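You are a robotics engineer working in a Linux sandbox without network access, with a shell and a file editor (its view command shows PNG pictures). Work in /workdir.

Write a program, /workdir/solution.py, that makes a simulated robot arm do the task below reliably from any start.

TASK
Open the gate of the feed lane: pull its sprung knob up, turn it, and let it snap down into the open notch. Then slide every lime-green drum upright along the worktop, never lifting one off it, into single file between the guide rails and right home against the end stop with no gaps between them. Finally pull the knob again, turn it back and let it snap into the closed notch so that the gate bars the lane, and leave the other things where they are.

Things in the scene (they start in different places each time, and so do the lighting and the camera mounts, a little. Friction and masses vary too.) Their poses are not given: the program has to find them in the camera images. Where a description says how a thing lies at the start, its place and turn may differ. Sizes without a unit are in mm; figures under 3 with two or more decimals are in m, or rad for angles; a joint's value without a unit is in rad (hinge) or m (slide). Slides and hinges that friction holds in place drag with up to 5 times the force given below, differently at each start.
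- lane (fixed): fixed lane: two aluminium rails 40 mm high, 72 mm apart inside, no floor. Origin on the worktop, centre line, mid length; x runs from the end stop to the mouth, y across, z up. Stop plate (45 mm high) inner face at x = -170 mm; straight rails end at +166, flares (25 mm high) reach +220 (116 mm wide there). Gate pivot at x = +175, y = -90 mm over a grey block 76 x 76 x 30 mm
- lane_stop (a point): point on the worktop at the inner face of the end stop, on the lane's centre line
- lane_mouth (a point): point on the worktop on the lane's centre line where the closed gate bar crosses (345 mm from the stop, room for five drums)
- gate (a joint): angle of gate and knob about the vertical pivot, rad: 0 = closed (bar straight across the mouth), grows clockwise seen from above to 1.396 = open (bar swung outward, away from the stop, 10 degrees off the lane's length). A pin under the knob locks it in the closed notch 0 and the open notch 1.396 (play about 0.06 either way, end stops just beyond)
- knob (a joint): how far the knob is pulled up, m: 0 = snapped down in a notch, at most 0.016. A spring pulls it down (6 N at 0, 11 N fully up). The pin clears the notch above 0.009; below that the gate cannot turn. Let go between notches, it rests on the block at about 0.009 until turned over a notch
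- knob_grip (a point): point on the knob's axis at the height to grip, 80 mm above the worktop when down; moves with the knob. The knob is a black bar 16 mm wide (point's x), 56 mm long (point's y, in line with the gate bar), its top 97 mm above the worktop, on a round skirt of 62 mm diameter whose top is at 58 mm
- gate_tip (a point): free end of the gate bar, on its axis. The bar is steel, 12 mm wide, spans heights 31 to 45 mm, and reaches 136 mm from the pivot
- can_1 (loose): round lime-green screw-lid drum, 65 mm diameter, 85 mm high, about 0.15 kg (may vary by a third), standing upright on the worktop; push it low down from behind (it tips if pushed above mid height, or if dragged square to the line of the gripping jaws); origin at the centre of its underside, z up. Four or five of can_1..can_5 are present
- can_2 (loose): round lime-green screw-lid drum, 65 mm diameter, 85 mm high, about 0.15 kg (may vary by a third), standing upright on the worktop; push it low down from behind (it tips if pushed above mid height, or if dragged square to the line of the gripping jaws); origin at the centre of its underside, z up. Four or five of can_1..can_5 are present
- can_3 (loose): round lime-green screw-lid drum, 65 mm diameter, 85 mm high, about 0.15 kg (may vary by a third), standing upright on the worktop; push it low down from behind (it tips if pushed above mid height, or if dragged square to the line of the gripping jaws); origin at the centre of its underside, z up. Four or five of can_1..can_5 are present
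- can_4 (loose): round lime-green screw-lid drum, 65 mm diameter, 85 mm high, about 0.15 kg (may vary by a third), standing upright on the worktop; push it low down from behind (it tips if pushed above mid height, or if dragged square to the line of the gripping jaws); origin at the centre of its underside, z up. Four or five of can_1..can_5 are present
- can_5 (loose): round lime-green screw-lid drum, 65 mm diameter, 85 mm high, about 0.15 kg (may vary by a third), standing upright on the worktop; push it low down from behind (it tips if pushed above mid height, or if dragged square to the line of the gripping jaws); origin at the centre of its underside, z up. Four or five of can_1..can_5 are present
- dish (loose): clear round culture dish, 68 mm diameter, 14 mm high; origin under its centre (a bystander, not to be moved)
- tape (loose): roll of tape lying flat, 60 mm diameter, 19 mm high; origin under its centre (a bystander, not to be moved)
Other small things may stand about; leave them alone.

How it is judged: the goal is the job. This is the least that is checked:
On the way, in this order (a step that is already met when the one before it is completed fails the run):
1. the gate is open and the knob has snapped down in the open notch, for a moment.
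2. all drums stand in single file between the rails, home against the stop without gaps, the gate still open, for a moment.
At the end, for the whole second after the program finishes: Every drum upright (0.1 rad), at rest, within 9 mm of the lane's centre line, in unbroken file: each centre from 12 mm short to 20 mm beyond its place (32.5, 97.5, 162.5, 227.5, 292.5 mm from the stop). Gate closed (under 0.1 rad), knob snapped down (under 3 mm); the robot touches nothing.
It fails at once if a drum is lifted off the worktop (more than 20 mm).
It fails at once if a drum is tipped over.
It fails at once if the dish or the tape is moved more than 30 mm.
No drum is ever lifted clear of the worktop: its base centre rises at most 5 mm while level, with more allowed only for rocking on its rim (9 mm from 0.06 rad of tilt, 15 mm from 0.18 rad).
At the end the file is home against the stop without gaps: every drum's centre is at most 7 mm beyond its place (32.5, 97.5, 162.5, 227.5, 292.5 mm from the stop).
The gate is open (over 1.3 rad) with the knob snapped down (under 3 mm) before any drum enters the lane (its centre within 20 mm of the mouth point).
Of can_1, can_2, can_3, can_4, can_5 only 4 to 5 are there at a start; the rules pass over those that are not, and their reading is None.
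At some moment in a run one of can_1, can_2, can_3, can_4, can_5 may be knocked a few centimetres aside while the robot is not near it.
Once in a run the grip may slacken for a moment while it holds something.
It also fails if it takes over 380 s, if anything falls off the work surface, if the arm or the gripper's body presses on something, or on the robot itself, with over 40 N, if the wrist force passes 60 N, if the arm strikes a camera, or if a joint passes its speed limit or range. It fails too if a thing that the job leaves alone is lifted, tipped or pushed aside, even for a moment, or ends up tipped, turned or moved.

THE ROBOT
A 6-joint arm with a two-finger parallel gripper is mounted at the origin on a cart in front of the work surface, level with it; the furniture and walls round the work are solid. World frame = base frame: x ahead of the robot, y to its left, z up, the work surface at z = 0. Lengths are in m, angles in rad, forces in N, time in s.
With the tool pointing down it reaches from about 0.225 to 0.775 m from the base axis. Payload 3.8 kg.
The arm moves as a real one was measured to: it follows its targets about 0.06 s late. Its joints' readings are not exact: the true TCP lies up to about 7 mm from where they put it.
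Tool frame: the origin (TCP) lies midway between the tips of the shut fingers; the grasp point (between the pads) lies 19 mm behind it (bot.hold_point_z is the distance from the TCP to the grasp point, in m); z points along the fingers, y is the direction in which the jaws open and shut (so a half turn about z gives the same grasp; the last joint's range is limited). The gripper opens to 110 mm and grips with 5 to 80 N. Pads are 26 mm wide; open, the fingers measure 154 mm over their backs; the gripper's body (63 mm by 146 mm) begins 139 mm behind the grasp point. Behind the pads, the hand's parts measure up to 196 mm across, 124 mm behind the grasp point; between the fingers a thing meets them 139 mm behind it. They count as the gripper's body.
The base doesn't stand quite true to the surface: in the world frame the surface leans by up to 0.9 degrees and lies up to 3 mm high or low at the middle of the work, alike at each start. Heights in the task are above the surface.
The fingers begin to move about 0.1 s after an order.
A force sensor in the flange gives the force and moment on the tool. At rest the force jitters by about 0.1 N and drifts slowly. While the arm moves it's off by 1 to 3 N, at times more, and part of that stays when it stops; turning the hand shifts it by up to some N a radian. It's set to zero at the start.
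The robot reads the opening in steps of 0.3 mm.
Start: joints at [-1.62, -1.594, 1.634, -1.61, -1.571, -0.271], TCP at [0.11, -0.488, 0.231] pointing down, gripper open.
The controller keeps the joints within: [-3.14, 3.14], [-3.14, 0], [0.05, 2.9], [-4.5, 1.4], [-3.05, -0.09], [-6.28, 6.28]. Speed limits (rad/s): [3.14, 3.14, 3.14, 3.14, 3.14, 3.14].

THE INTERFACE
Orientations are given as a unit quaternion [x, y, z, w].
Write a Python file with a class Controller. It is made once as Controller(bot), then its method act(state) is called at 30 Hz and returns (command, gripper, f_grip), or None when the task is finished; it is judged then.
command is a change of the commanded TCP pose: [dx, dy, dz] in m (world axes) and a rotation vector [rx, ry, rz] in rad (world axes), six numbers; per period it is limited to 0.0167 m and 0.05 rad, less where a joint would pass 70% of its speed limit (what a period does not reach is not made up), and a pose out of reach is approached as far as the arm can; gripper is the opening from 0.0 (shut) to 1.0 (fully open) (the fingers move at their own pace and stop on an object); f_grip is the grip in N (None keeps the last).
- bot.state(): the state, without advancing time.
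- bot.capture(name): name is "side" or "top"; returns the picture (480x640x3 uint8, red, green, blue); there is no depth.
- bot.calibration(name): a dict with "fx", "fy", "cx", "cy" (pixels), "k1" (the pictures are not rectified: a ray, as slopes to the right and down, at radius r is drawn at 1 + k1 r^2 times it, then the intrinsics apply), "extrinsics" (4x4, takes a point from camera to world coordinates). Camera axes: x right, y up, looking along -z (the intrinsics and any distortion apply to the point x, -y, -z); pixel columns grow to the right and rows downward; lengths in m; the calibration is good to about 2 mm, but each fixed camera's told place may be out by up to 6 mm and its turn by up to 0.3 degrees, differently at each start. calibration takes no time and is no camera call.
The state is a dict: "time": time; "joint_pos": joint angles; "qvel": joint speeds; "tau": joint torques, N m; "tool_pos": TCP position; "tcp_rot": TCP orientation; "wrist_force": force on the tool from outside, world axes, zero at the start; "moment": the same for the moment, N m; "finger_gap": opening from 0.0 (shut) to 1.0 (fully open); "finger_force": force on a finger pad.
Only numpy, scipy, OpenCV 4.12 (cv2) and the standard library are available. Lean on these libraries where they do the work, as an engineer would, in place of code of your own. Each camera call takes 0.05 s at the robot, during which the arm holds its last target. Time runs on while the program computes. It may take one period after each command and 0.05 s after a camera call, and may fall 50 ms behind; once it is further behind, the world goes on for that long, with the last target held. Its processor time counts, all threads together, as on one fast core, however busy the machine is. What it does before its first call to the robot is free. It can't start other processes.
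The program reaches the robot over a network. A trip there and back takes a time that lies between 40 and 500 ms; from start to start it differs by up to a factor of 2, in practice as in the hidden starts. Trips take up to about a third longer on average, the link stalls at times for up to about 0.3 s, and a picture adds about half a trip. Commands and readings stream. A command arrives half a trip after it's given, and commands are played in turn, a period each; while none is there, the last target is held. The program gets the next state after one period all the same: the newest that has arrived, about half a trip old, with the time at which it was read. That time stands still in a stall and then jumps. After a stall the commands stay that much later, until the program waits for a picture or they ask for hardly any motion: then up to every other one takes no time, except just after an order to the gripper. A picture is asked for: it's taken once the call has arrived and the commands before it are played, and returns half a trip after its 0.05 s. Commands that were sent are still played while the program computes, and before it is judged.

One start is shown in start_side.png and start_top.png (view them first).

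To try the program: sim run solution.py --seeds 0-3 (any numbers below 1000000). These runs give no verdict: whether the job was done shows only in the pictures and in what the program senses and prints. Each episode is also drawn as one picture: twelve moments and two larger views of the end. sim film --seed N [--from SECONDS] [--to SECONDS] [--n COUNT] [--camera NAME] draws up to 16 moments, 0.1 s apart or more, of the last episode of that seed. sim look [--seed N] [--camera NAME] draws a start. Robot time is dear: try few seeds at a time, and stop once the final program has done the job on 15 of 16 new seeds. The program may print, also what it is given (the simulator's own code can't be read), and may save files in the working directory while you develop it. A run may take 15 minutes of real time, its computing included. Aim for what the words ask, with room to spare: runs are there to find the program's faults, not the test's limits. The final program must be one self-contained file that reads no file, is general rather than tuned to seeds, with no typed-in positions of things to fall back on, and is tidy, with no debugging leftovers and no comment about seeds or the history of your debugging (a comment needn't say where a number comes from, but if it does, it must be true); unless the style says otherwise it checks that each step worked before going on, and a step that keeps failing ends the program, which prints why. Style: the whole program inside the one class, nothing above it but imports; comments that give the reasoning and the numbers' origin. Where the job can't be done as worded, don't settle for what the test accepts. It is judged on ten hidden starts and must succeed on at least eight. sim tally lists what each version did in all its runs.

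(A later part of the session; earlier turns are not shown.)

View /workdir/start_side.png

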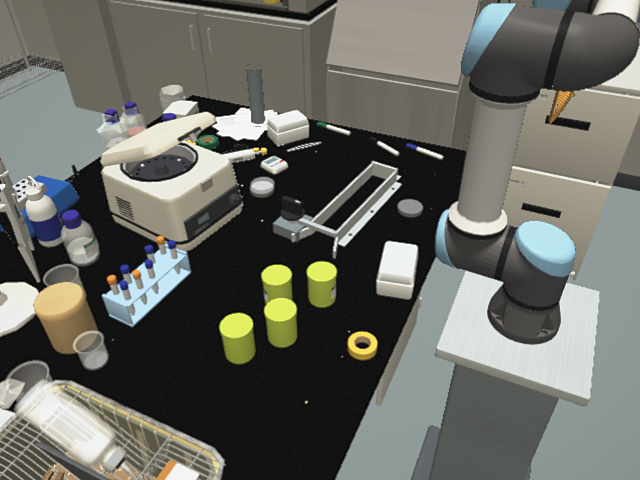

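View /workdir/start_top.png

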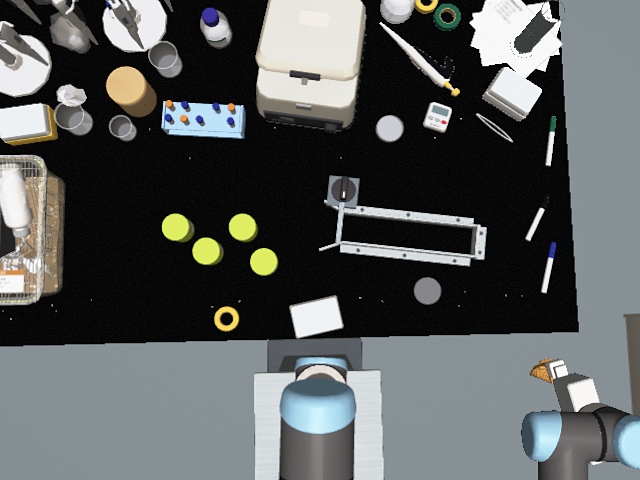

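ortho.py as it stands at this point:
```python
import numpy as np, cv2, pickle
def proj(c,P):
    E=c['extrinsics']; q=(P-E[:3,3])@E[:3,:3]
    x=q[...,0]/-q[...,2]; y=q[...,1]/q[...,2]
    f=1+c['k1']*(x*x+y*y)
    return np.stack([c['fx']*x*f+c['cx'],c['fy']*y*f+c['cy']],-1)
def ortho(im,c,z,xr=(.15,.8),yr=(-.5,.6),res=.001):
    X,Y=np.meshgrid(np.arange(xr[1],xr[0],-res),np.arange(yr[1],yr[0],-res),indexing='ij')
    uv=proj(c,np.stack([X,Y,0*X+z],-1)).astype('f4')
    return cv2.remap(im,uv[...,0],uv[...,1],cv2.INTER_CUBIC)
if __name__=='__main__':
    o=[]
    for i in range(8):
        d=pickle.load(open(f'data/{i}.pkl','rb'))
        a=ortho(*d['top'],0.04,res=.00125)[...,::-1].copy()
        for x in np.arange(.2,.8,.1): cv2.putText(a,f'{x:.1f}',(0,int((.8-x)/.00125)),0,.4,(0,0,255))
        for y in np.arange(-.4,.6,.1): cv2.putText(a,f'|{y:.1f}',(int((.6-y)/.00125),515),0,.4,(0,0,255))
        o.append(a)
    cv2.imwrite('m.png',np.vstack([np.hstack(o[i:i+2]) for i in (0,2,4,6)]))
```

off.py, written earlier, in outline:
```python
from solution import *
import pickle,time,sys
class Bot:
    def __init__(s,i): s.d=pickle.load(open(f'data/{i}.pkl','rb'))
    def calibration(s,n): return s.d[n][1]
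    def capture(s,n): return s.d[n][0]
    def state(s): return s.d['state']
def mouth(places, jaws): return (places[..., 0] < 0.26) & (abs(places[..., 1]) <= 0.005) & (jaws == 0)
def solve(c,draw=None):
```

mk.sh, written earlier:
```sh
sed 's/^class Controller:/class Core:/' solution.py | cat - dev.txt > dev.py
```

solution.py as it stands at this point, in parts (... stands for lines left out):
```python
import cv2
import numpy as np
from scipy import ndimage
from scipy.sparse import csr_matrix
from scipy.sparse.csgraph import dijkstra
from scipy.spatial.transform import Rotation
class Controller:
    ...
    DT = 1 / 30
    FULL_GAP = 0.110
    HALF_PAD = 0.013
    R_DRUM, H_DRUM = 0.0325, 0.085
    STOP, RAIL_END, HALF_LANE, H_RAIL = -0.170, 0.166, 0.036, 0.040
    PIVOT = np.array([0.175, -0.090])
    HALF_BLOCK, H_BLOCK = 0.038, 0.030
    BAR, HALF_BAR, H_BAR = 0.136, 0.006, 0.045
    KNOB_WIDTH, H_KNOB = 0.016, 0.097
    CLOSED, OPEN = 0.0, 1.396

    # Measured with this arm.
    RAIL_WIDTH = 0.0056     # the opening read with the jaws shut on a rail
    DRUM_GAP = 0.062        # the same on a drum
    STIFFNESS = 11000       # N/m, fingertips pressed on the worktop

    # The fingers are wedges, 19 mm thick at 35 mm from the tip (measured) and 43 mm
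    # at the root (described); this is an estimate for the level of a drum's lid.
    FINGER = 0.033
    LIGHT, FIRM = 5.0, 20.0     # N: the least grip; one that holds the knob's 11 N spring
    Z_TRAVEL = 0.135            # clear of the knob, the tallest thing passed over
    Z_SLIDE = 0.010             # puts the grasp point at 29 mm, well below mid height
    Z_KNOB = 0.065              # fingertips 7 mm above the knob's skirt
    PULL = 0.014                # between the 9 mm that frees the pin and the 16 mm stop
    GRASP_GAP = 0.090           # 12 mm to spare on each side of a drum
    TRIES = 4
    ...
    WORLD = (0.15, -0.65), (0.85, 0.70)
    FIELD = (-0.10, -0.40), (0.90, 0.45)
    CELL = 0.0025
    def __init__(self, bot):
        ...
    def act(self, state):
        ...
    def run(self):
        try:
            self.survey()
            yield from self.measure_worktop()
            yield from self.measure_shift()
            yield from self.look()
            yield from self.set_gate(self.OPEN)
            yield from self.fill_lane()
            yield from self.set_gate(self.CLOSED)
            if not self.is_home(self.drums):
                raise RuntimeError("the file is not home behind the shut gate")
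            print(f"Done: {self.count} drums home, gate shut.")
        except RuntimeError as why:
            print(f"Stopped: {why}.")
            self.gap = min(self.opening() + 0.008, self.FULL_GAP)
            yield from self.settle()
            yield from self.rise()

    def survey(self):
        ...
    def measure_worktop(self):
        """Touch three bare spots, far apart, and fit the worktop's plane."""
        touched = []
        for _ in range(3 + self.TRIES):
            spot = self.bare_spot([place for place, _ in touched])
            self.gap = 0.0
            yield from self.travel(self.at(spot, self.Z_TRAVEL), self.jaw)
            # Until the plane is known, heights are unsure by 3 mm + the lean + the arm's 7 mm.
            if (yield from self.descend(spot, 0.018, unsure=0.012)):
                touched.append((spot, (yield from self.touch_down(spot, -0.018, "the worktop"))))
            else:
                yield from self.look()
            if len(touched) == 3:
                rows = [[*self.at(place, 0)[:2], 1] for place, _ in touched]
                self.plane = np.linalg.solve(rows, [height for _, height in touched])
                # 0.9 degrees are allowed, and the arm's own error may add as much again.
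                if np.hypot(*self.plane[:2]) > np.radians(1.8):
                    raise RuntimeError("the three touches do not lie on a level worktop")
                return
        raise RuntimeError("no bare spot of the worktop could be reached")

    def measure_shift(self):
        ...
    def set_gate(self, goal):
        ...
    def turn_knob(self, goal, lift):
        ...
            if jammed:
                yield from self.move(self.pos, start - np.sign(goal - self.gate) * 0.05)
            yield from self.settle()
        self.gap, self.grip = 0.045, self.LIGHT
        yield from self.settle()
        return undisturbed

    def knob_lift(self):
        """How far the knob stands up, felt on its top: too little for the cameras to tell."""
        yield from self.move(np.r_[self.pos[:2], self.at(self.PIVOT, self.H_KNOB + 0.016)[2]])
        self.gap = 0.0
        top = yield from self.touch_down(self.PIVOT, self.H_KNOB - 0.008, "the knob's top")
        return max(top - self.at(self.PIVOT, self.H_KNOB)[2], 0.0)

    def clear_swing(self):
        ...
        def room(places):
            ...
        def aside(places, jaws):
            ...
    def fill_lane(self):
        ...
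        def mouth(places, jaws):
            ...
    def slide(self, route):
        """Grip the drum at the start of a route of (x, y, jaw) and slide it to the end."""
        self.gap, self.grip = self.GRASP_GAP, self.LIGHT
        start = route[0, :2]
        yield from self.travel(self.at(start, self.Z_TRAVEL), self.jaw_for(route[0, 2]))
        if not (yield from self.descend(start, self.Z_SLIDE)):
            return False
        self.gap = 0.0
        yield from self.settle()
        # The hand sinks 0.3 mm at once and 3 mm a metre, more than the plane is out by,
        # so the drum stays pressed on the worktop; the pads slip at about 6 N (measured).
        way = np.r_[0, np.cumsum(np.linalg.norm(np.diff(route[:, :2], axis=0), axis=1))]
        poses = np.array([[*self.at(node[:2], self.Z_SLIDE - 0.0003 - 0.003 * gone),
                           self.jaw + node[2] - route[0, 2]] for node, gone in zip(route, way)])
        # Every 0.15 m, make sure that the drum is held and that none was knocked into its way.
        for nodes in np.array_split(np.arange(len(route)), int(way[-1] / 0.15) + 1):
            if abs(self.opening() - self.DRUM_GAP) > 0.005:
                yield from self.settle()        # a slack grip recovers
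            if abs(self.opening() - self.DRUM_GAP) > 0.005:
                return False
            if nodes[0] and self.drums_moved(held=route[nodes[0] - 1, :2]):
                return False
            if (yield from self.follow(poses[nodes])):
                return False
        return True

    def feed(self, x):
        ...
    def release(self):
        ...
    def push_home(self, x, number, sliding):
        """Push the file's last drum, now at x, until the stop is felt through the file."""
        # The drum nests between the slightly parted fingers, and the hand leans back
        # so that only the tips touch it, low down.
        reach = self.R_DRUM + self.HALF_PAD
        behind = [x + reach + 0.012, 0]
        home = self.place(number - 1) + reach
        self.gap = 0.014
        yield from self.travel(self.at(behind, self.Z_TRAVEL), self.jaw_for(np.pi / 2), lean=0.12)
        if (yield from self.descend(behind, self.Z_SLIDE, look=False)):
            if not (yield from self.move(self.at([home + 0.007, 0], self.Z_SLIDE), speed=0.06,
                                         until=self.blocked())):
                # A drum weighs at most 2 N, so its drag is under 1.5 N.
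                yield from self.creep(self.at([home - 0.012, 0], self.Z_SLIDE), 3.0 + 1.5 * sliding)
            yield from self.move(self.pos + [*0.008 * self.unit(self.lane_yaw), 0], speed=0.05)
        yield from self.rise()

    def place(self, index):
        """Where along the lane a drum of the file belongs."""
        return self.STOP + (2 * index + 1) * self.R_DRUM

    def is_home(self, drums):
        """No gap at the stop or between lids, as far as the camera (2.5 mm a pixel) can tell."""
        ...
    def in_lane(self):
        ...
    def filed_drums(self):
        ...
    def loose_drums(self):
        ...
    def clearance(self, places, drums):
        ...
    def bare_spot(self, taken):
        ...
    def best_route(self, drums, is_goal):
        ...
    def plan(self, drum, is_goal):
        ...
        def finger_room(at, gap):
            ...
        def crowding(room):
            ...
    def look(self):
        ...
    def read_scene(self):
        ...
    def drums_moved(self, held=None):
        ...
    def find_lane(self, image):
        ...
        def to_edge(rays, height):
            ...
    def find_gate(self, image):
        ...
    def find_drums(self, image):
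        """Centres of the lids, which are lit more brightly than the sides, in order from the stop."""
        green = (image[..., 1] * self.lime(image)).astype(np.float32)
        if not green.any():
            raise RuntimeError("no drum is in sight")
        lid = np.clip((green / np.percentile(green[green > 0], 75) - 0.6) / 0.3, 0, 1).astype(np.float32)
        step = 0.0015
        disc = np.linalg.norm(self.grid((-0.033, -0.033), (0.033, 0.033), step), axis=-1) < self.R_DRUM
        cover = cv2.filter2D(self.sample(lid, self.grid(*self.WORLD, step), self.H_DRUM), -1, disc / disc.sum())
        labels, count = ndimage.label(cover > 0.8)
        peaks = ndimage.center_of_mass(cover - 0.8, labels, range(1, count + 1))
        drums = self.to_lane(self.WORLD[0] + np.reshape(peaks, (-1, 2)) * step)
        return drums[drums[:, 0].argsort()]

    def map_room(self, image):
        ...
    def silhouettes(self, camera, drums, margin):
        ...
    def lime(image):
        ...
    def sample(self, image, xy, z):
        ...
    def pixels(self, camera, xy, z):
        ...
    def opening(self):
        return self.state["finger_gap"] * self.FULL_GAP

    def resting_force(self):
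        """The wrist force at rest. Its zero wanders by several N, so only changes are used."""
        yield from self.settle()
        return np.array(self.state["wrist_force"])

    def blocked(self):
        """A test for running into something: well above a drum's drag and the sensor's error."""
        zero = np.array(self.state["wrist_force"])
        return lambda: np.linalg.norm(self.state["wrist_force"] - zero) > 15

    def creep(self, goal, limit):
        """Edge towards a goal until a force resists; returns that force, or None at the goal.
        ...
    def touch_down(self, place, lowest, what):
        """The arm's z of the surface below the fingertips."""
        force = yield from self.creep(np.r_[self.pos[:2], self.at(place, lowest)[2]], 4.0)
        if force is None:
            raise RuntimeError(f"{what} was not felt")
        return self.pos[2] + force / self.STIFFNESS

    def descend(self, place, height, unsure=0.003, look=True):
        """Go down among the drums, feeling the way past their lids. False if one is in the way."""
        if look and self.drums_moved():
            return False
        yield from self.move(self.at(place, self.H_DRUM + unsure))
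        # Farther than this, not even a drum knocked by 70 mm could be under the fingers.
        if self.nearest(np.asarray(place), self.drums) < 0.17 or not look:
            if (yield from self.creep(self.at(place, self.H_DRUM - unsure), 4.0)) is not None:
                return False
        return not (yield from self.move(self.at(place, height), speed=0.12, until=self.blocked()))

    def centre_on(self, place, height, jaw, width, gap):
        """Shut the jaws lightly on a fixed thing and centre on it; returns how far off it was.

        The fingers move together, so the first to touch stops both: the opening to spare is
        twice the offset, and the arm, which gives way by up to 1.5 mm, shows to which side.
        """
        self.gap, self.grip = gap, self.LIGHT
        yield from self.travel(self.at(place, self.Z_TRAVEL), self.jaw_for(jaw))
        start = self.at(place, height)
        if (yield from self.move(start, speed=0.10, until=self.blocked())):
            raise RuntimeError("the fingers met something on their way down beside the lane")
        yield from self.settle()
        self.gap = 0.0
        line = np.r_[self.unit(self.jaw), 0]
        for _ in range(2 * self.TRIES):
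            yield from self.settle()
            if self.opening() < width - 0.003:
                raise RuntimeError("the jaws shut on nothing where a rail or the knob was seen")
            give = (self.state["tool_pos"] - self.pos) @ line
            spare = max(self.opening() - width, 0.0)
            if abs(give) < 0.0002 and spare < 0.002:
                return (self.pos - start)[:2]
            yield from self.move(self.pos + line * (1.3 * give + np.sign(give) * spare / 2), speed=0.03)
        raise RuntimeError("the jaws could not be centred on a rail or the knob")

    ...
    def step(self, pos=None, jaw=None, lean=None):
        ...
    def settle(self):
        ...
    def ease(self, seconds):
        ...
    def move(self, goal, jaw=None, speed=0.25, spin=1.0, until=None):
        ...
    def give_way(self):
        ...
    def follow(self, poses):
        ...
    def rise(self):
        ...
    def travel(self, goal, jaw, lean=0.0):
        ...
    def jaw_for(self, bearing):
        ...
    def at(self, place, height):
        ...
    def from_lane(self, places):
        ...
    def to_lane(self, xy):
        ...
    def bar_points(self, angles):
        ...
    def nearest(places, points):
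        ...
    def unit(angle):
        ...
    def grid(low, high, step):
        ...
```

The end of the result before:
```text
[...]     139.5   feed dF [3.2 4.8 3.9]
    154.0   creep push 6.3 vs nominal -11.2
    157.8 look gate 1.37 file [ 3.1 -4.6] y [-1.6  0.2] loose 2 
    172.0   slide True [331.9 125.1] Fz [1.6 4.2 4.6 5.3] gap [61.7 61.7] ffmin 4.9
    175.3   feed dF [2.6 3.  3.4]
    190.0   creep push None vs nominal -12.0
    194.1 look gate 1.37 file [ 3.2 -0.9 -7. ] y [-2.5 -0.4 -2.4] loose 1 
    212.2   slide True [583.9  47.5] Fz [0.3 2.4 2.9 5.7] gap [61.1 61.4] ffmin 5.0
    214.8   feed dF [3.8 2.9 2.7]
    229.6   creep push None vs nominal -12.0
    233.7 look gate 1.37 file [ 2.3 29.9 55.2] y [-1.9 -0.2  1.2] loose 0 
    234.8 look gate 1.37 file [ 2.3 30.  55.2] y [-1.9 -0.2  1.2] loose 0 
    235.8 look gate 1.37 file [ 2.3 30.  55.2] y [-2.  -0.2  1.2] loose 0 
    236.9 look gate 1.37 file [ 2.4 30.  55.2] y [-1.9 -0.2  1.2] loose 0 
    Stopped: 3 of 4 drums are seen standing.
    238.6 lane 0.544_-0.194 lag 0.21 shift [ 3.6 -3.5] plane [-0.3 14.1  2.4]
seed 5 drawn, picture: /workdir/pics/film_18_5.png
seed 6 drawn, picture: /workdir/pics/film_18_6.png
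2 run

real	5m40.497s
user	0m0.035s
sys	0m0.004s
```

```bash
cd /workdir; python3 -c "
import pickle,numpy as np,cv2
from ortho import *
o=[]
for f in ('0.526_-0.173','0.544_-0.194'):
    L,P,cal=pickle.load(open(f'data/log_{f}.pkl','rb'))
    o.append(ortho(P[-1],cal['top'],.085,(.42,.68),(-.42,.08),.0004)[...,::-1])
cv2.imwrite('m.png',np.vstack(o))
"
```

View /workdir/m.png

View /workdir/pics/film_18_5.png

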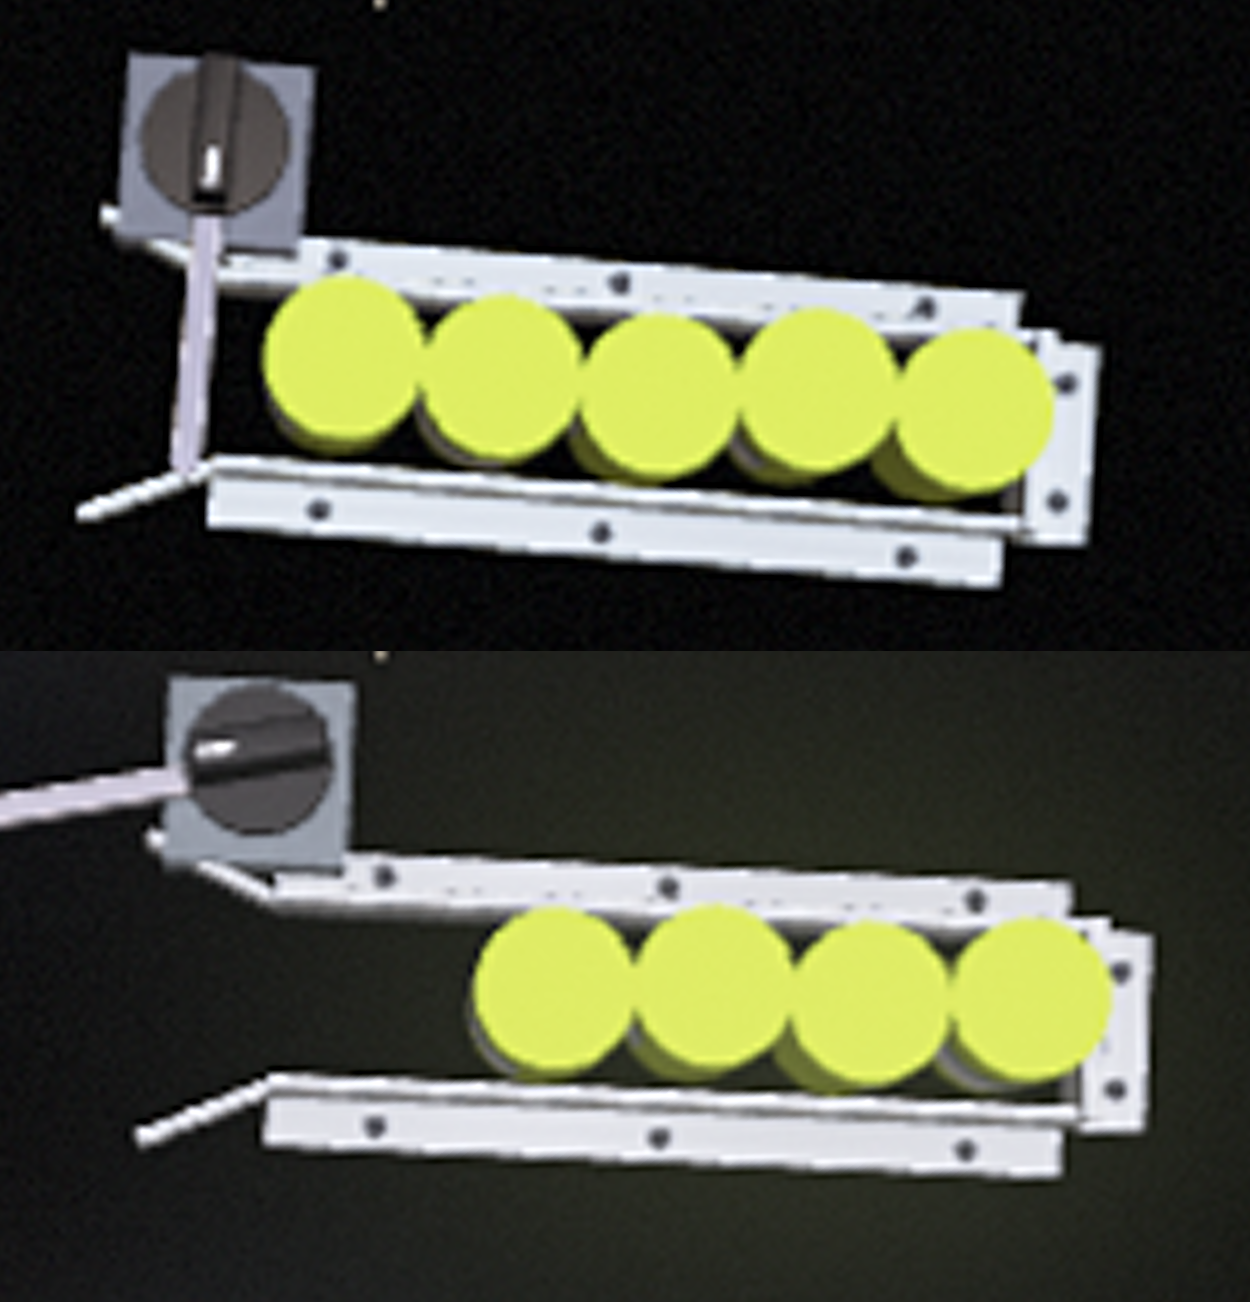

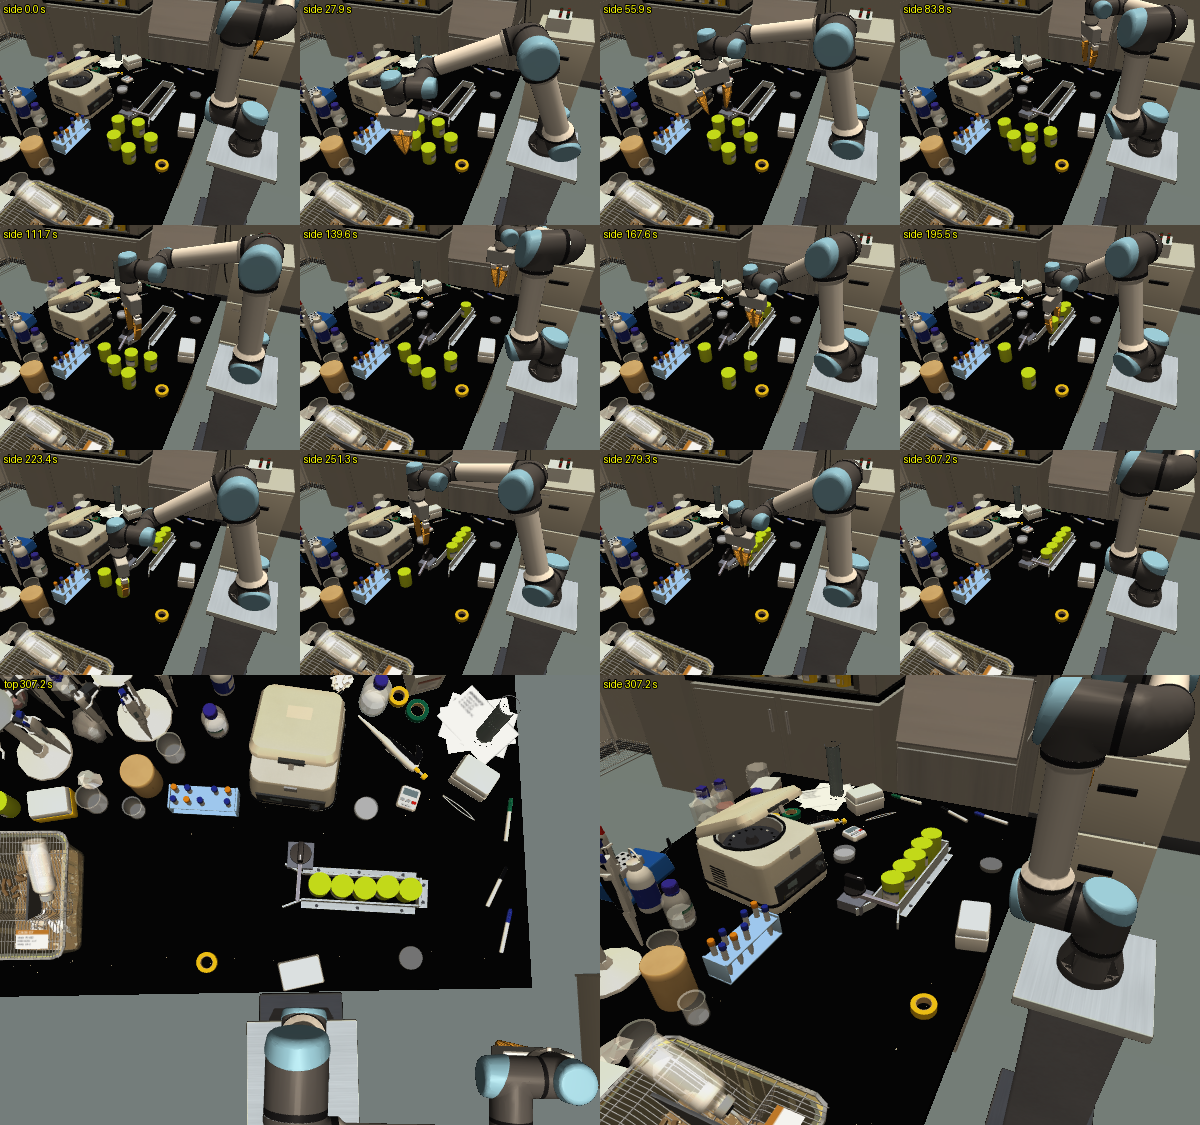

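```bash
cd /workdir; python3 - <<'E'
t=open('solution.py').read()
a=t.index("        step = 0.0015\n        disc"); b=t.index("        return drums[drums[:, 0].argsort()]")
t=t[:a]+"""        step = 0.001
        cells = self.grid(*self.WORLD, step)
        plan = self.sample(lid, cells, self.H_DRUM)
        # Touching lids merge into one patch, but each keeps its own core, 25 mm from any edge.
        depth = cv2.distanceTransform((plan > 0.5).astype(np.uint8), cv2.DIST_L2, 5) * step
        labels, count = ndimage.label(depth > 0.025)
        cores = ndimage.center_of_mass(depth - 0.025, labels, range(1, count + 1))
        drums = self.to_lane(self.WORLD[0] + np.reshape(cores, (-1, 2)) * step)
"""+t[b:]
open('solution.py','w').write(t)
E
cat > t2.py <<'E'
from off import *
from scipy.optimize import least_squares
np.set_printoptions(precision=1,linewidth=200)
for s,f in ((5,'0.526_-0.173'),(6,'0.544_-0.194')):
    L,P,cal=pickle.load(open(f'data/log_{f}.pkl','rb')); c=Controller(Bot(s)); c.find_lane(P[0])
    for im in P:
        t=time.process_time(); c.drums=c.find_drums(im); t=time.process_time()-t; F=c.filed_drums()
        if not len(F): continue
        g=(im[...,1]*c.lime(im)).astype('f4'); g=im[...,1].astype('f4')-im[...,2]*0
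        o=[]
        for d in F:
            an=np.radians(np.r_[-150:-30:3]); r=np.arange(.026,.04,.0002)
            m=np.clip(im[...,1].astype('f4')-im[...,2],0,999)
            an=np.radians(np.r_[-150:-30:3,30:150:3])
            pr=c.sample((im[...,1]*c.lime(im)).astype('f4'),c.from_lane(d+r[:,None]*c.unit(an)[:,None]),.085); e=r[(pr<.8*pr[:,:1]).argmax(1)]
            pts=d+e[:,None]*c.unit(an); o.append(least_squares(lambda q:np.linalg.norm(pts-q[:2],axis=1)-q[2],[*d,.032],loss='soft_l1',f_scale=.001).x)
        o=np.array(o); pl=c.place(np.arange(len(F)))
        print('%.2f'%t,(F[:,0]-pl)*1e3,'fit',(o[:,0]-pl)*1e3,'y',o[:,1]*1e3,'r',o[:,2]*1e3)
    A=np.array([r for t,r in L]); T=np.array([t for t,r in L]); k=(T=='push')&(A[:,3]<.03)
    lab,n=ndimage.label(k); u=c.unit(c.lane_yaw); sh=np.array([[4.2,-4.4],[3.6,-3.5]][s-5])*1e-3
    for i in range(1,n+1):
        B=A[lab==i]; x=(c.to_lane(B[:,4:6]-sh)[:,0]-c.place(i-1)-.0455)*1e3; F=B[:,7:9]@u; F-=F[:5].mean(); j=x.argmin()
        print(i,' '.join('%.1f:%.1f'%(x[q],F[q-1:q+2].mean()) for q in range(j-70,j+3,6)))
E
python3 t2.py
```

```text
0.15 [1.1] fit [0.8] y [0.9] r [31.5]
0.14 [ 1.2 -1.3] fit [ 0.8 -1.5] y [ 0.3 -2.6] r [31.5 31.5]
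0.15 [ 1.1 -1.4 -3.1] fit [ 1.  -1.4 -3.1] y [-1.4 -4.5  1.2] r [31.4 31.5 31.5]
0.14 [ 1.  -1.4 -3.8 -5.2] fit [ 0.9 -1.4 -3.7 -5.2] y [-1.5 -4.5  2.   0.1] r [31.5 31.5 31.7 31.6]
0.15 [ 1.  -1.4 -3.8 -5.4 -7. ] fit [ 0.9 -1.4 -3.8 -5.3 -7. ] y [-1.5 -4.5  2.1  0.  -2.5] r [31.5 31.5 31.7 31.6 31.7]
0.15 [ 1.  -1.5 -3.8 -5.4 -7. ] fit [ 0.9 -1.4 -3.8 -5.3 -7.1] y [-1.5 -4.5  2.1  0.  -2.5] r [31.5 31.5 31.7 31.6 31.7]
1 2.4:-0.2 1.5:0.2 0.6:0.2 -0.3:0.5 -1.3:0.5 -2.3:0.2 -3.2:0.1 -4.2:0.3 -5.1:0.4 -5.9:1.8 -6.4:4.2 -6.7:6.1 -6.8:6.7
2 -1.3:0.6 -2.3:0.7 -3.3:1.1 -4.2:1.2 -5.1:1.1 -6.1:1.0 -7.0:1.3 -7.8:1.5 -8.6:2.7 -9.2:4.3 -9.5:6.0 -9.5:6.2 -9.5:6.0
3 -1.6:0.1 -2.5:-0.4 -3.5:-0.4 -4.4:0.1 -5.4:0.2 -6.4:0.7 -7.2:1.3 -8.1:1.5 -8.9:1.4 -9.7:1.4 -10.5:1.9 -11.2:2.5 -11.4:2.6
4 -1.7:1.7 -2.5:1.7 -3.5:1.4 -4.5:1.5 -5.5:1.7 -6.4:1.5 -7.4:1.5 -8.3:2.0 -9.1:2.1 -10.0:2.2 -10.7:2.9 -11.4:3.2 -11.5:3.2
5 -1.7:0.7 -2.7:1.0 -3.6:1.3 -4.5:1.2 -5.4:1.4 -6.4:1.2 -7.2:1.9 -8.1:1.5 -9.1:2.0 -9.9:2.6 -10.6:2.2 -11.4:2.7 -11.6:3.0
0.16 [-0.1] fit [-0.2] y [-1.3] r [31.6]
0.15 [ 0.1 -1.4] fit [-0.2 -1.4] y [-1.5  0.5] r [31.6 31.5]
0.15 [ 0.  -1.5 -3.3] fit [-0.1 -1.4 -3.2] y [-2.5 -0.  -2.4] r [31.5 31.7 31.5]
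0.14 [-0.7 -2.  -4.1 -5.9] fit [-0.8 -2.1 -4.1 -5.8] y [-2.   1.9 -2.   1.6] r [31.5 31.7 31.6 31.8]
0.14 [-0.7 -2.  -4.1 -5.9] fit [-0.7 -2.1 -4.2 -5.8] y [-2.   1.9 -2.   1.6] r [31.5 31.7 31.6 31.8]
0.14 [-0.7 -1.9 -4.1 -5.9] fit [-0.8 -2.1 -4.2 -5.9] y [-2.   1.9 -2.   1.6] r [31.5 31.7 31.6 31.8]
0.15 [-0.7 -1.9 -4.1 -5.9] fit [-0.7 -2.1 -4.2 -5.9] y [-1.9  1.9 -2.   1.6] r [31.5 31.7 31.6 31.8]
1 -0.6:0.6 -1.0:0.5 -1.9:1.1 -2.8:0.9 -3.4:0.7 -4.4:0.6 -5.4:0.4 -6.0:2.8 -6.5:3.7 -6.9:4.2 -7.2:5.9 -7.3:6.5 -7.3:6.4
2 -2.8:0.8 -3.7:0.6 -4.6:0.4 -5.5:0.9 -6.3:1.5 -7.1:1.2 -7.9:1.3 -8.7:1.6 -9.5:1.9 -9.9:4.9 -10.1:7.0 -10.2:7.5 -10.2:7.3
3 -3.4:0.3 -4.3:-0.1 -5.1:0.1 -6.0:0.3 -6.6:0.8 -7.5:1.4 -8.3:1.3 -9.1:1.6 -9.8:2.1 -10.4:2.6 -11.1:2.5 -11.6:2.5 -11.6:2.4
4 -4.4:0.5 -5.2:0.2 -6.1:0.6 -6.9:0.5 -7.8:0.5 -8.4:1.8 -9.2:2.2 -9.9:2.4 -10.5:3.6 -11.0:3.8 -11.5:3.4 -11.5:3.5 -11.5:3.3
```

```bash
cd /workdir; python3 - <<'E'
t=open('solution.py').read()
def rep(a,b):
    global t
    assert t.count(a)==1,a
    t=t.replace(a,b)
rep("""            yield from self.measure_shift()
            yield from self.look()
""","""            yield from self.measure_shift()
""")
rep("""    STIFFNESS = 11000 ""","""    PITCH = 0.063           # between the centres of drums that touch
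    NOSE = 0.0395           # from the TCP to the centre of a drum that the fingertips push
    STIFFNESS = 11000 """)
a=t.index("        reach = self.R_DRUM + self.HALF_PAD"); b=t.index("    def place(self")
t=t[:a]+"""        behind = [x + self.R_DRUM + self.HALF_PAD + 0.008, 0]
        home = self.place(number - 1) + self.NOSE
        self.gap = 0.014
        yield from self.travel(self.at(behind, self.Z_TRAVEL), self.jaw_for(np.pi / 2), lean=0.12)
        if (yield from self.descend(behind)):
            if not (yield from self.move(self.at([home + 0.005, 0], self.Z_SLIDE), speed=0.07,
                                         until=self.blocked())):
                # A drum weighs at most 2 N, so its drag is under 1.5 N.
                yield from self.creep(self.at([home - 0.012, 0], self.Z_SLIDE), 3.0 + 1.5 * sliding)
            yield from self.move(self.pos + [*0.008 * self.unit(self.lane_yaw), 0], speed=0.05)
        yield from self.rise()

"""+t[b:]
rep("return self.STOP + (2 * index + 1) * self.R_DRUM","return self.STOP + self.R_DRUM + index * self.PITCH")
a=t.index("    def descend("); b=t.index("    def centre_on")
t=t[:a]+'''    def descend(self, place):
        """Go down among the drums to sliding height. False if one is in the way.

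        A first halt 2 mm below the lids' level finds a lid under a fingertip with some 20 N;
        at speed, the news would come too late.
        """
        blocked = self.blocked(5.0)
        yield from self.move(self.at(place, self.H_DRUM - 0.002))
        yield from self.settle()
        if blocked():
            return False
        return not (yield from self.move(self.at(place, self.Z_SLIDE), speed=0.12, until=self.blocked()))

'''+t[b:]
rep('''    def blocked(self):
        """A test for running into something: well above a drum's drag and the sensor's error."""''','''    def blocked(self, limit=15.0):
        """A test for running into something; 15 N is well above a drum's drag and the sensor's error."""''')
rep("- zero) > 15","- zero) > limit")
rep("if not (yield from self.descend(start, self.Z_SLIDE)):","if self.drums_moved() or not (yield from self.descend(start)):")
rep("""            # Until the plane is known, heights are unsure by 3 mm + the lean + the arm's 7 mm.
            if (yield from self.descend(spot, 0.018, unsure=0.012)):
                touched.append((spot, (yield from self.touch_down(spot, -0.018, "the worktop"))))
            else:
                yield from self.look()
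""","""            if self.drums_moved():
                yield from self.look()
                continue
            # The height is unsure by 3 mm, the arm's 7 mm and up to 8 mm for the lean.
            yield from self.move(self.at(spot, 0.018), speed=0.15)
            touched.append((spot, (yield from self.touch_down(spot, -0.018, "the worktop"))))
""")
rep("self.Z_SLIDE - 0.0003 - 0.003","self.Z_SLIDE - 0.0005 - 0.003"); rep("sinks 0.3 mm","sinks 0.5 mm")
open('solution.py','w').write(t)
d=open('dev.txt').read()
d=d.replace("s.place(np.arange(len(f)))","(-.1375+.065*np.arange(len(f)))")
d=d.replace("    def knob_lift","""    def descend(s,p):
        r=yield from super().descend(p)
        if not r: s.p('!! descend failed',s.state['wrist_force'])
        return r
    def knob_lift""")
open('dev.txt','w').write(d)
E
sh mk.sh; rm -f data/log*; time sim run dev.py --seeds 0-3
```

```text
seed 0: ran (240.79 s, 2.44 s of it while the program computed)
  peaks (forces smoothed over 0.04 s; joint_speed as a share of its limit): {'wrist_N': 17.95, 'joint_speed': 0.37}
  printed:
      0.0 look gate 0.00 file [] y [] loose 5 
     32.6 centre [ 1.  -0.2]
     40.1 centre [-1.  -5.6]
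     43.8 centre [0. 0.]
     50.0   knob ff min 20.0 gap max 14.9
     54.1 lift 0.1
     57.5 look gate 1.37 file [] y [] loose 5 MOVED [602.7  84.5] by 66
     70.0   slide True [468.8 -43.8] Fz [0.4 2.2 3.3 6. ] gap [61.4 61.4] ffmin 4.9
     74.9   feed dF [2.6 4.8 4.2]
     84.9   creep push 6.5 vs nominal -2.8
     88.1 look gate 1.37 file [0.4] y [0.4] loose 4 
     99.9   slide True [424.5 137.5] Fz [3.1 5.2 6.7 7.6] gap [61.4 61.7] ffmin 5.0
    104.0   feed dF [3.6 4.8 3.3]
    113.8   creep push 6.2 vs nominal -3.4
    117.2 look gate 1.37 file [ 0.5 -1.9] y [ 0.1 -1.5] loose 3 
    132.7   slide True [602.7  84.6] Fz [2.3 3.9 4.5 6.1] gap [61.4 61.7] ffmin 4.9
    136.0   feed dF [3.8 6.9 2.5]
    146.2   creep push 6.4 vs nominal -4.3
    149.7 look gate 1.37 file [ 0.  -3.2 -4.9] y [ 4.5  2.7 -0.9] loose 2 
    167.4   slide True [698.4  91.9] Fz [2.4 4.2 5.1 7.4] gap [61.4 61.7] ffmin 4.9
    170.1   feed dF [2.8 3.1 2.8]
    180.6   creep push 6.7 vs nominal -5.5
    184.2 look gate 1.37 file [-0.2 -3.3 -5.4 -6. ] y [ 4.3  2.8 -3.9 -0.9] loose 1 
    203.1   slide True [692.1 209.9] Fz [2.5 3.4 4.5 6.1] gap [61.4 61.4] ffmin 4.9
    205.0   feed dF [2.9 3.1 2.3]
    215.6   creep push 5.4 vs nominal -4.8
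    219.4 look gate 1.37 file [ 0.  -3.3 -5.9 -7.1 -8.6] y [ 4.5  3.8 -4.5  0.5 -0.3] loose 0 
    225.1 centre [0. 0.]
    231.2   knob ff min 20.0 gap max 14.9
    235.4 lift 0.0
    238.9 look gate 0.01 file [ 0.  -3.3 -6.  -7.1 -8.7] y [ 4.5  3.8 -4.5  0.5 -0.3] loose 0 
    Done: 5 drums home, gate shut.
    238.9 lane 0.477_-0.302 lag 0.20 shift [ 0.  -5.8] plane [-0.5 13.6  2.4]
seed 1: ran (266.61 s, 2.77 s of it while the program computed)
  peaks (forces smoothed over 0.04 s; joint_speed as a share of its limit): {'wrist_N': 15.68, 'joint_speed': 0.38}
  printed:
      0.0 look gate -0.00 file [] y [] loose 5 
     34.0 centre [6.4 1. ]
     42.0 centre [  2.  -12.7]
     45.8 centre [0. 0.]
     45.8 !! drums moved None
     51.3 look gate -0.00 file [] y [] loose 5 MOVED [423.  -30.4] by 58
     58.3 centre [0. 0.]
     64.7   knob ff min 19.9 gap max 14.9
     69.5 lift 0.3
     74.0 look gate 1.37 file [] y [] loose 5 
     84.8   slide True [376.9  62.5] Fz [2.5 4.3 5.1 6.3] gap [61.7 61.7] ffmin 4.9
     89.7   feed dF [3.4 3.1 3.3]
     99.9   creep push 6.2 vs nominal -2.9
    104.0 look gate 1.37 file [-0.5] y [-0.8] loose 4 
    117.4   slide True [354.  153.6] Fz [2.8 3.9 4.4 5. ] gap [61.4 61.7] ffmin 5.0
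    121.6   feed dF [3.4 3.2 3.8]
    132.0   creep push 6.8 vs nominal -3.4
    136.4 look gate 1.37 file [-0.3 -1.9] y [-1.2 -1. ] loose 3 
    159.1   slide True [510.  -65.7] Fz [1.5 3.  3.7 7.5] gap [61.1 61.1] ffmin 5.0
    162.6   feed dF [3.8 3.3 2.9]
    173.2   creep push 5.5 vs nominal -3.2
    177.5 look gate 1.37 file [-0.3 -2.5 -4.5] y [-4.2 -4.7  1.2] loose 2 
    192.8   slide True [467.5  17.1] Fz [0.8 1.5 2.5 5.9] gap [61.4 61.4] ffmin 5.0
    195.6   feed dF [3.4 3.  3.3]
    207.2   creep push 5.3 vs nominal -5.1
    211.7 look gate 1.37 file [-1.3 -3.8 -6.  -9.1] y [-4.5 -1.4  4.7 -1.4] loose 1 
    224.7   slide True [423.1 -30.5] Fz [1.1 2.7 3.2 5.1] gap [61.1 61.1] ffmin 5.0
    226.7   feed dF [2.3 2.5 2.6]
    237.3   creep push 5.5 vs nominal -4.4
    242.0 look gate 1.37 file [ -1.4  -4.   -6.2  -9.4 -11.6] y [-4.6 -0.9  4.8 -2.9  0.8] loose 0 
    248.9 centre [0. 0.]
    255.2   knob ff min 20.0 gap max 14.9
    260.1 lift 0.3
    264.5 look gate 0.01 file [ -1.4  -4.   -6.2  -9.4 -11.6] y [-4.6 -0.9  4.8 -3.   0.8] loose 0 
    Done: 5 drums home, gate shut.
    264.5 lane 0.554_-0.090 lag 0.20 shift [  8.4 -11.7] plane [-1.1 14.1  2.7]
seed 2: ran (260.42 s, 3.2 s of it while the program computed)
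  peaks (forces smoothed over 0.04 s; joint_speed as a share of its limit): {'wrist_N': 15.14, 'joint_speed': 0.38}
  printed:
      0.0 look gate -0.00 file [] y [] loose 5 
     31.5 centre [-0.7  0.1]
     39.3 centre [-0.9 -6.6]
     43.0 centre [0. 0.]
     49.5   knob ff min 19.9 gap max 14.9
     53.9 lift 0.1
     58.4 look gate 1.37 file [] y [] loose 5 
     64.1 !! drums moved None
     64.1   slide False
     69.9 look gate 1.37 file [] y [] loose 5 MOVED [516.8 195.8] by 41
     80.9   slide True [354.3  34. ] Fz [2.7 4.2 4.4 4.9] gap [61.4 61.7] ffmin 5.0
     85.7   feed dF [3.7 3.7 3.1]
     95.4   creep push 6.8 vs nominal -2.1
     99.4 look gate 1.37 file [-0.9] y [1.] loose 4 
    111.8   slide True [278.7  92.5] Fz [1.7 3.3 3.9 5.5] gap [62. 62.] ffmin 5.0
    115.9   feed dF [2.7 3.1 3. ]
    125.8   creep push 5.9 vs nominal -2.1
    130.1 look gate 1.37 file [-0.9 -2.3] y [ 1.1 -0.6] loose 3 
    146.3   slide True [376.5 240.1] Fz [2.  3.2 4.  6.6] gap [62. 62.] ffmin 4.9
    149.8   feed dF [3.1 3.  2.6]
    160.1   creep push 6.2 vs nominal -3.2
    164.4 look gate 1.37 file [-0.7 -2.2 -3.1] y [ 1.1  0.3 -2. ] loose 2 
    184.8   slide True [563.2 240.2] Fz [2.3 4.3 4.9 6.7] gap [61.4 61.7] ffmin 4.9
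    187.4   feed dF [2.5 3.6 2.3]
    198.3   creep push 5.2 vs nominal -4.0
    202.8 look gate 1.37 file [-1.6 -2.9 -5.1 -6.7] y [ 1.1  5.2 -0.4 -1.7] loose 1 
    218.4   slide True [516.6 195.7] Fz [2.7 5.2 5.7 6.9] gap [61.1 61.1] ffmin 4.9
    220.4   feed dF [2.3 2.3 2.3]
    230.9   creep push 5.1 vs nominal -3.2
    235.8 look gate 1.37 file [-2.2 -3.5 -6.2 -7.4 -9.8] y [ 2.1  5.2 -3.9 -4.  -0.4] loose 0 
    243.3 centre [-0.3 -0. ]
    249.5   knob ff min 20.0 gap max 14.9
    253.9 lift 0.2
    258.4 look gate 0.01 file [-2.2 -3.5 -6.2 -7.4 -9.9] y [ 2.1  5.2 -3.8 -4.  -0.4] loose 0 
    Done: 5 drums home, gate shut.
    258.4 lane 0.596_-0.147 lag 0.20 shift [-1.6 -6.5] plane [-0.1 14.1  2.2]
seed 3: ran (269.36 s, 2.72 s of it while the program computed)
  peaks (forces smoothed over 0.04 s; joint_speed as a share of its limit): {'wrist_N': 17.22, 'joint_speed': 0.39}
  printed:
      0.0 look gate 0.00 file [] y [] loose 5 
     38.2 centre [3.7 0.1]
     45.1 centre [-0.   1.1]
     49.3 centre [0. 0.]
     49.3 !! drums moved None
     54.4 look gate 0.00 file [] y [] loose 5 MOVED [359.5  97. ] by 72
     61.0 centre [0. 0.]
     67.5   knob ff min 19.9 gap max 14.9
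     72.7 lift 0.2
     76.6 look gate 1.37 file [] y [] loose 5 
     91.3   slide True [366.2 -29. ] Fz [1.2 2.5 2.8 5.1] gap [61.4 61.4] ffmin 5.0
     96.2   feed dF [3.6 6.1 4.4]
    106.3   creep push 6.7 vs nominal -1.5
    109.8 look gate 1.37 file [0.2] y [-3.4] loose 4 
    123.2   slide True [359.5  97. ] Fz [2.7 3.2 4.  5.8] gap [61.4 61.7] ffmin 5.0
    127.5   feed dF [3.1 4.  2.6]
    137.8   creep push 6.4 vs nominal -2.3
    141.5 look gate 1.37 file [ 0.2 -2.3] y [-3.3 -1.5] loose 3 
    156.2   slide True [ 406.7 -119.6] Fz [0.7 1.3 1.7 4.1] gap [61.7 62. ] ffmin 5.0
    159.6   feed dF [4.2 3.1 3.7]
    170.4   creep push 7.1 vs nominal -2.6
    174.3 look gate 1.37 file [-0.1 -2.4 -3.2] y [-2.2 -0.7 -0.5] loose 2 
    191.5   slide True [570.8  49.6] Fz [0.7 2.7 3.5 6.9] gap [61.7 61.7] ffmin 4.9
    194.2   feed dF [2.8 3.3 3.5]
    205.4   creep push 6.5 vs nominal -3.6
    209.5 look gate 1.37 file [-1.4 -3.6 -4.7 -5.5] y [-4.1 -4.5 -0.7 -0.5] loose 1 
    226.7   slide True [615. 137.] Fz [1.6 4.5 5.8 7. ] gap [61.1 61.1] ffmin 4.9
    228.8   feed dF [2.2 3.2 2.8]
    240.1   creep push 4.6 vs nominal -3.7
    244.4 look gate 1.37 file [-1.5 -3.8 -5.8 -7.3 -8.9] y [-4.1 -4.6  5.   4.6 -0.8] loose 0 
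    251.7 centre [0.4 0.1]
    258.1   knob ff min 20.0 gap max 14.9
    263.2 lift 0.1
    267.2 look gate 0.01 file [-1.5 -3.8 -5.8 -7.3 -8.9] y [-4.1 -4.6  4.9  4.6 -1. ] loose 0 
    Done: 5 drums home, gate shut.
    267.2 lane 0.508_-0.171 lag 0.22 shift [3.6 1.2] plane [-1.6 14.3  3.1]
seed 0 drawn, picture: /workdir/pics/film_22_0.png
seed 1 drawn, picture: /workdir/pics/film_22_1.png
seed 2 drawn, picture: /workdir/pics/film_22_2.png
seed 3 drawn, picture: /workdir/pics/film_22_3.png
4 run

real	6m7.685s
user	0m0.037s
sys	0m0.004s
```

```bash
cd /workdir; python3 - <<'E'
t=open('solution.py').read()
def rep(a,b):
    global t
    assert t.count(a)==1,a
    t=t.replace(a,b)
rep("NOSE = 0.0395  ","NOSE = 0.038   ")
rep('''until the stop is felt through the file."""''','''until it meets the stop or the drum before."""''')
rep("""        self.gap = 0.014
""","""        # The first drum goes on until the stop is felt. The others go only just past touching:
        # more would wedge the file into a zigzag between the rails and shorten it by 4 mm.
        farthest = home - (0.008 if number == 1 else 0.0007)
        self.gap = 0.014
""")
rep("self.at([home - 0.012, 0], self.Z_SLIDE)","self.at([farthest, 0], self.Z_SLIDE)")
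rep("home + 0.005, 0","home + 0.006, 0")
open('solution.py','w').write(t)
d=open('dev.txt').read()
d=d.replace("'vs nominal %.1f'%(np.linalg.norm(g-s.pos)*1e3-12)","'left %.1f'%(np.linalg.norm(g-s.pos)*1e3),'give %.2f'%(np.linalg.norm(s.state['tool_pos']-s.pos)*1e3)")
open('dev.txt','w').write(d)
E
cat > t3.py <<'E'
import pickle,glob,numpy as np
from scipy import ndimage
for f in sorted(glob.glob('data/log*')):
    L=pickle.load(open(f,'rb'))[0]; A=np.array([r for t,r in L]); ff=A[:,11]
    lab,n=ndimage.label(ff>3.5); S=ndimage.find_objects(lab)
    print(f,[(L[a[0].stop][0],round(A[a[0].stop,0],1),b[0].start-a[0].stop,round(ff[a[0].stop:b[0].start].min(),1),round(A[a[0].stop:b[0].start,10].max()*1e3,1)) for a,b in zip(S,S[1:]) if b[0].start-a[0].stop<45], 'max stall %.2f'%np.diff(A[:,0]).max())
E
python3 t3.py
cat > t4.py <<'E'
from off import *
import multiprocessing as mp
def go(k):
    rg=np.random.default_rng(k); c=Controller(Bot(k%8)); c.survey(); D=[]
    while len(D)<5:
        p=c.to_lane(rg.uniform([.33,.07],[.68,.45]))
        if p[0]>.27 and p[0]<.7 and np.linalg.norm(c.from_lane(p))<.7 and c.clearance(p[None],np.array(D).reshape(-1,2))[0]>.055: D.append(p)
    D=np.array(D)
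    while 1:
        p=D[0]+rg.uniform(.04,.075)*c.unit(rg.uniform(0,6.3))
        if c.clearance(p[None],D[1:])[0]>.034: D[0]=p; break
    c.drums=D.copy()
    try: s=stats(c,solve(c)); return k,len(s),s[:,1].max(),s[:,3].min(),s[:,4].min(),s[:,2].max()
    except RuntimeError as e: print(k,e,len(c.drums),D.ravel()); return k,0,0,0,0,0
if __name__=='__main__':
    R=np.array(mp.Pool(4).map(go,range(240))); ok=R[R[:,1]>0]; print(len(ok),np.bincount(R[:,1].astype(int))); print(np.percentile(ok[:,2:],[0,2,10,50,90,98,100],axis=0))
E
OMP_NUM_THREADS=1 OPENBLAS_NUM_THREADS=1 python3 t4.py
```

```text
data/log_0.477_-0.302.pkl [] max stall 0.91
data/log_0.508_-0.171.pkl [('knob', np.float64(49.0), 6, np.float64(0.0), np.float64(16.9))] max stall 1.23
data/log_0.554_-0.090.pkl [('', np.float64(33.7), 6, np.float64(0.0), np.float64(9.6))] max stall 1.10
data/log_0.596_-0.147.pkl [] max stall 1.17
125 no drum can be moved without brushing something 1 [ 0.46  -0.139  0.305  0.083  0.525  0.202  0.521  0.022  0.346 -0.031]
127 no drum can be moved without brushing something 1 [ 0.317  0.273  0.616  0.152  0.494  0.135  0.289  0.133  0.359 -0.089]
15 no drum can be moved without brushing something 1 [ 0.631 -0.044  0.29   0.107  0.336  0.031  0.416 -0.014  0.646  0.099]
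235 [  5   0   0   0   0 121 104  10]
[[0.    0.002 0.012 0.785]
 [0.002 0.002 0.013 0.982]
 [0.002 0.009 0.019 1.571]
 [0.005 0.025 0.022 1.963]
 [0.013 0.027 0.023 3.731]
 [0.023 0.029 0.024 3.731]
 [0.038 0.03  0.025 3.927]]
```

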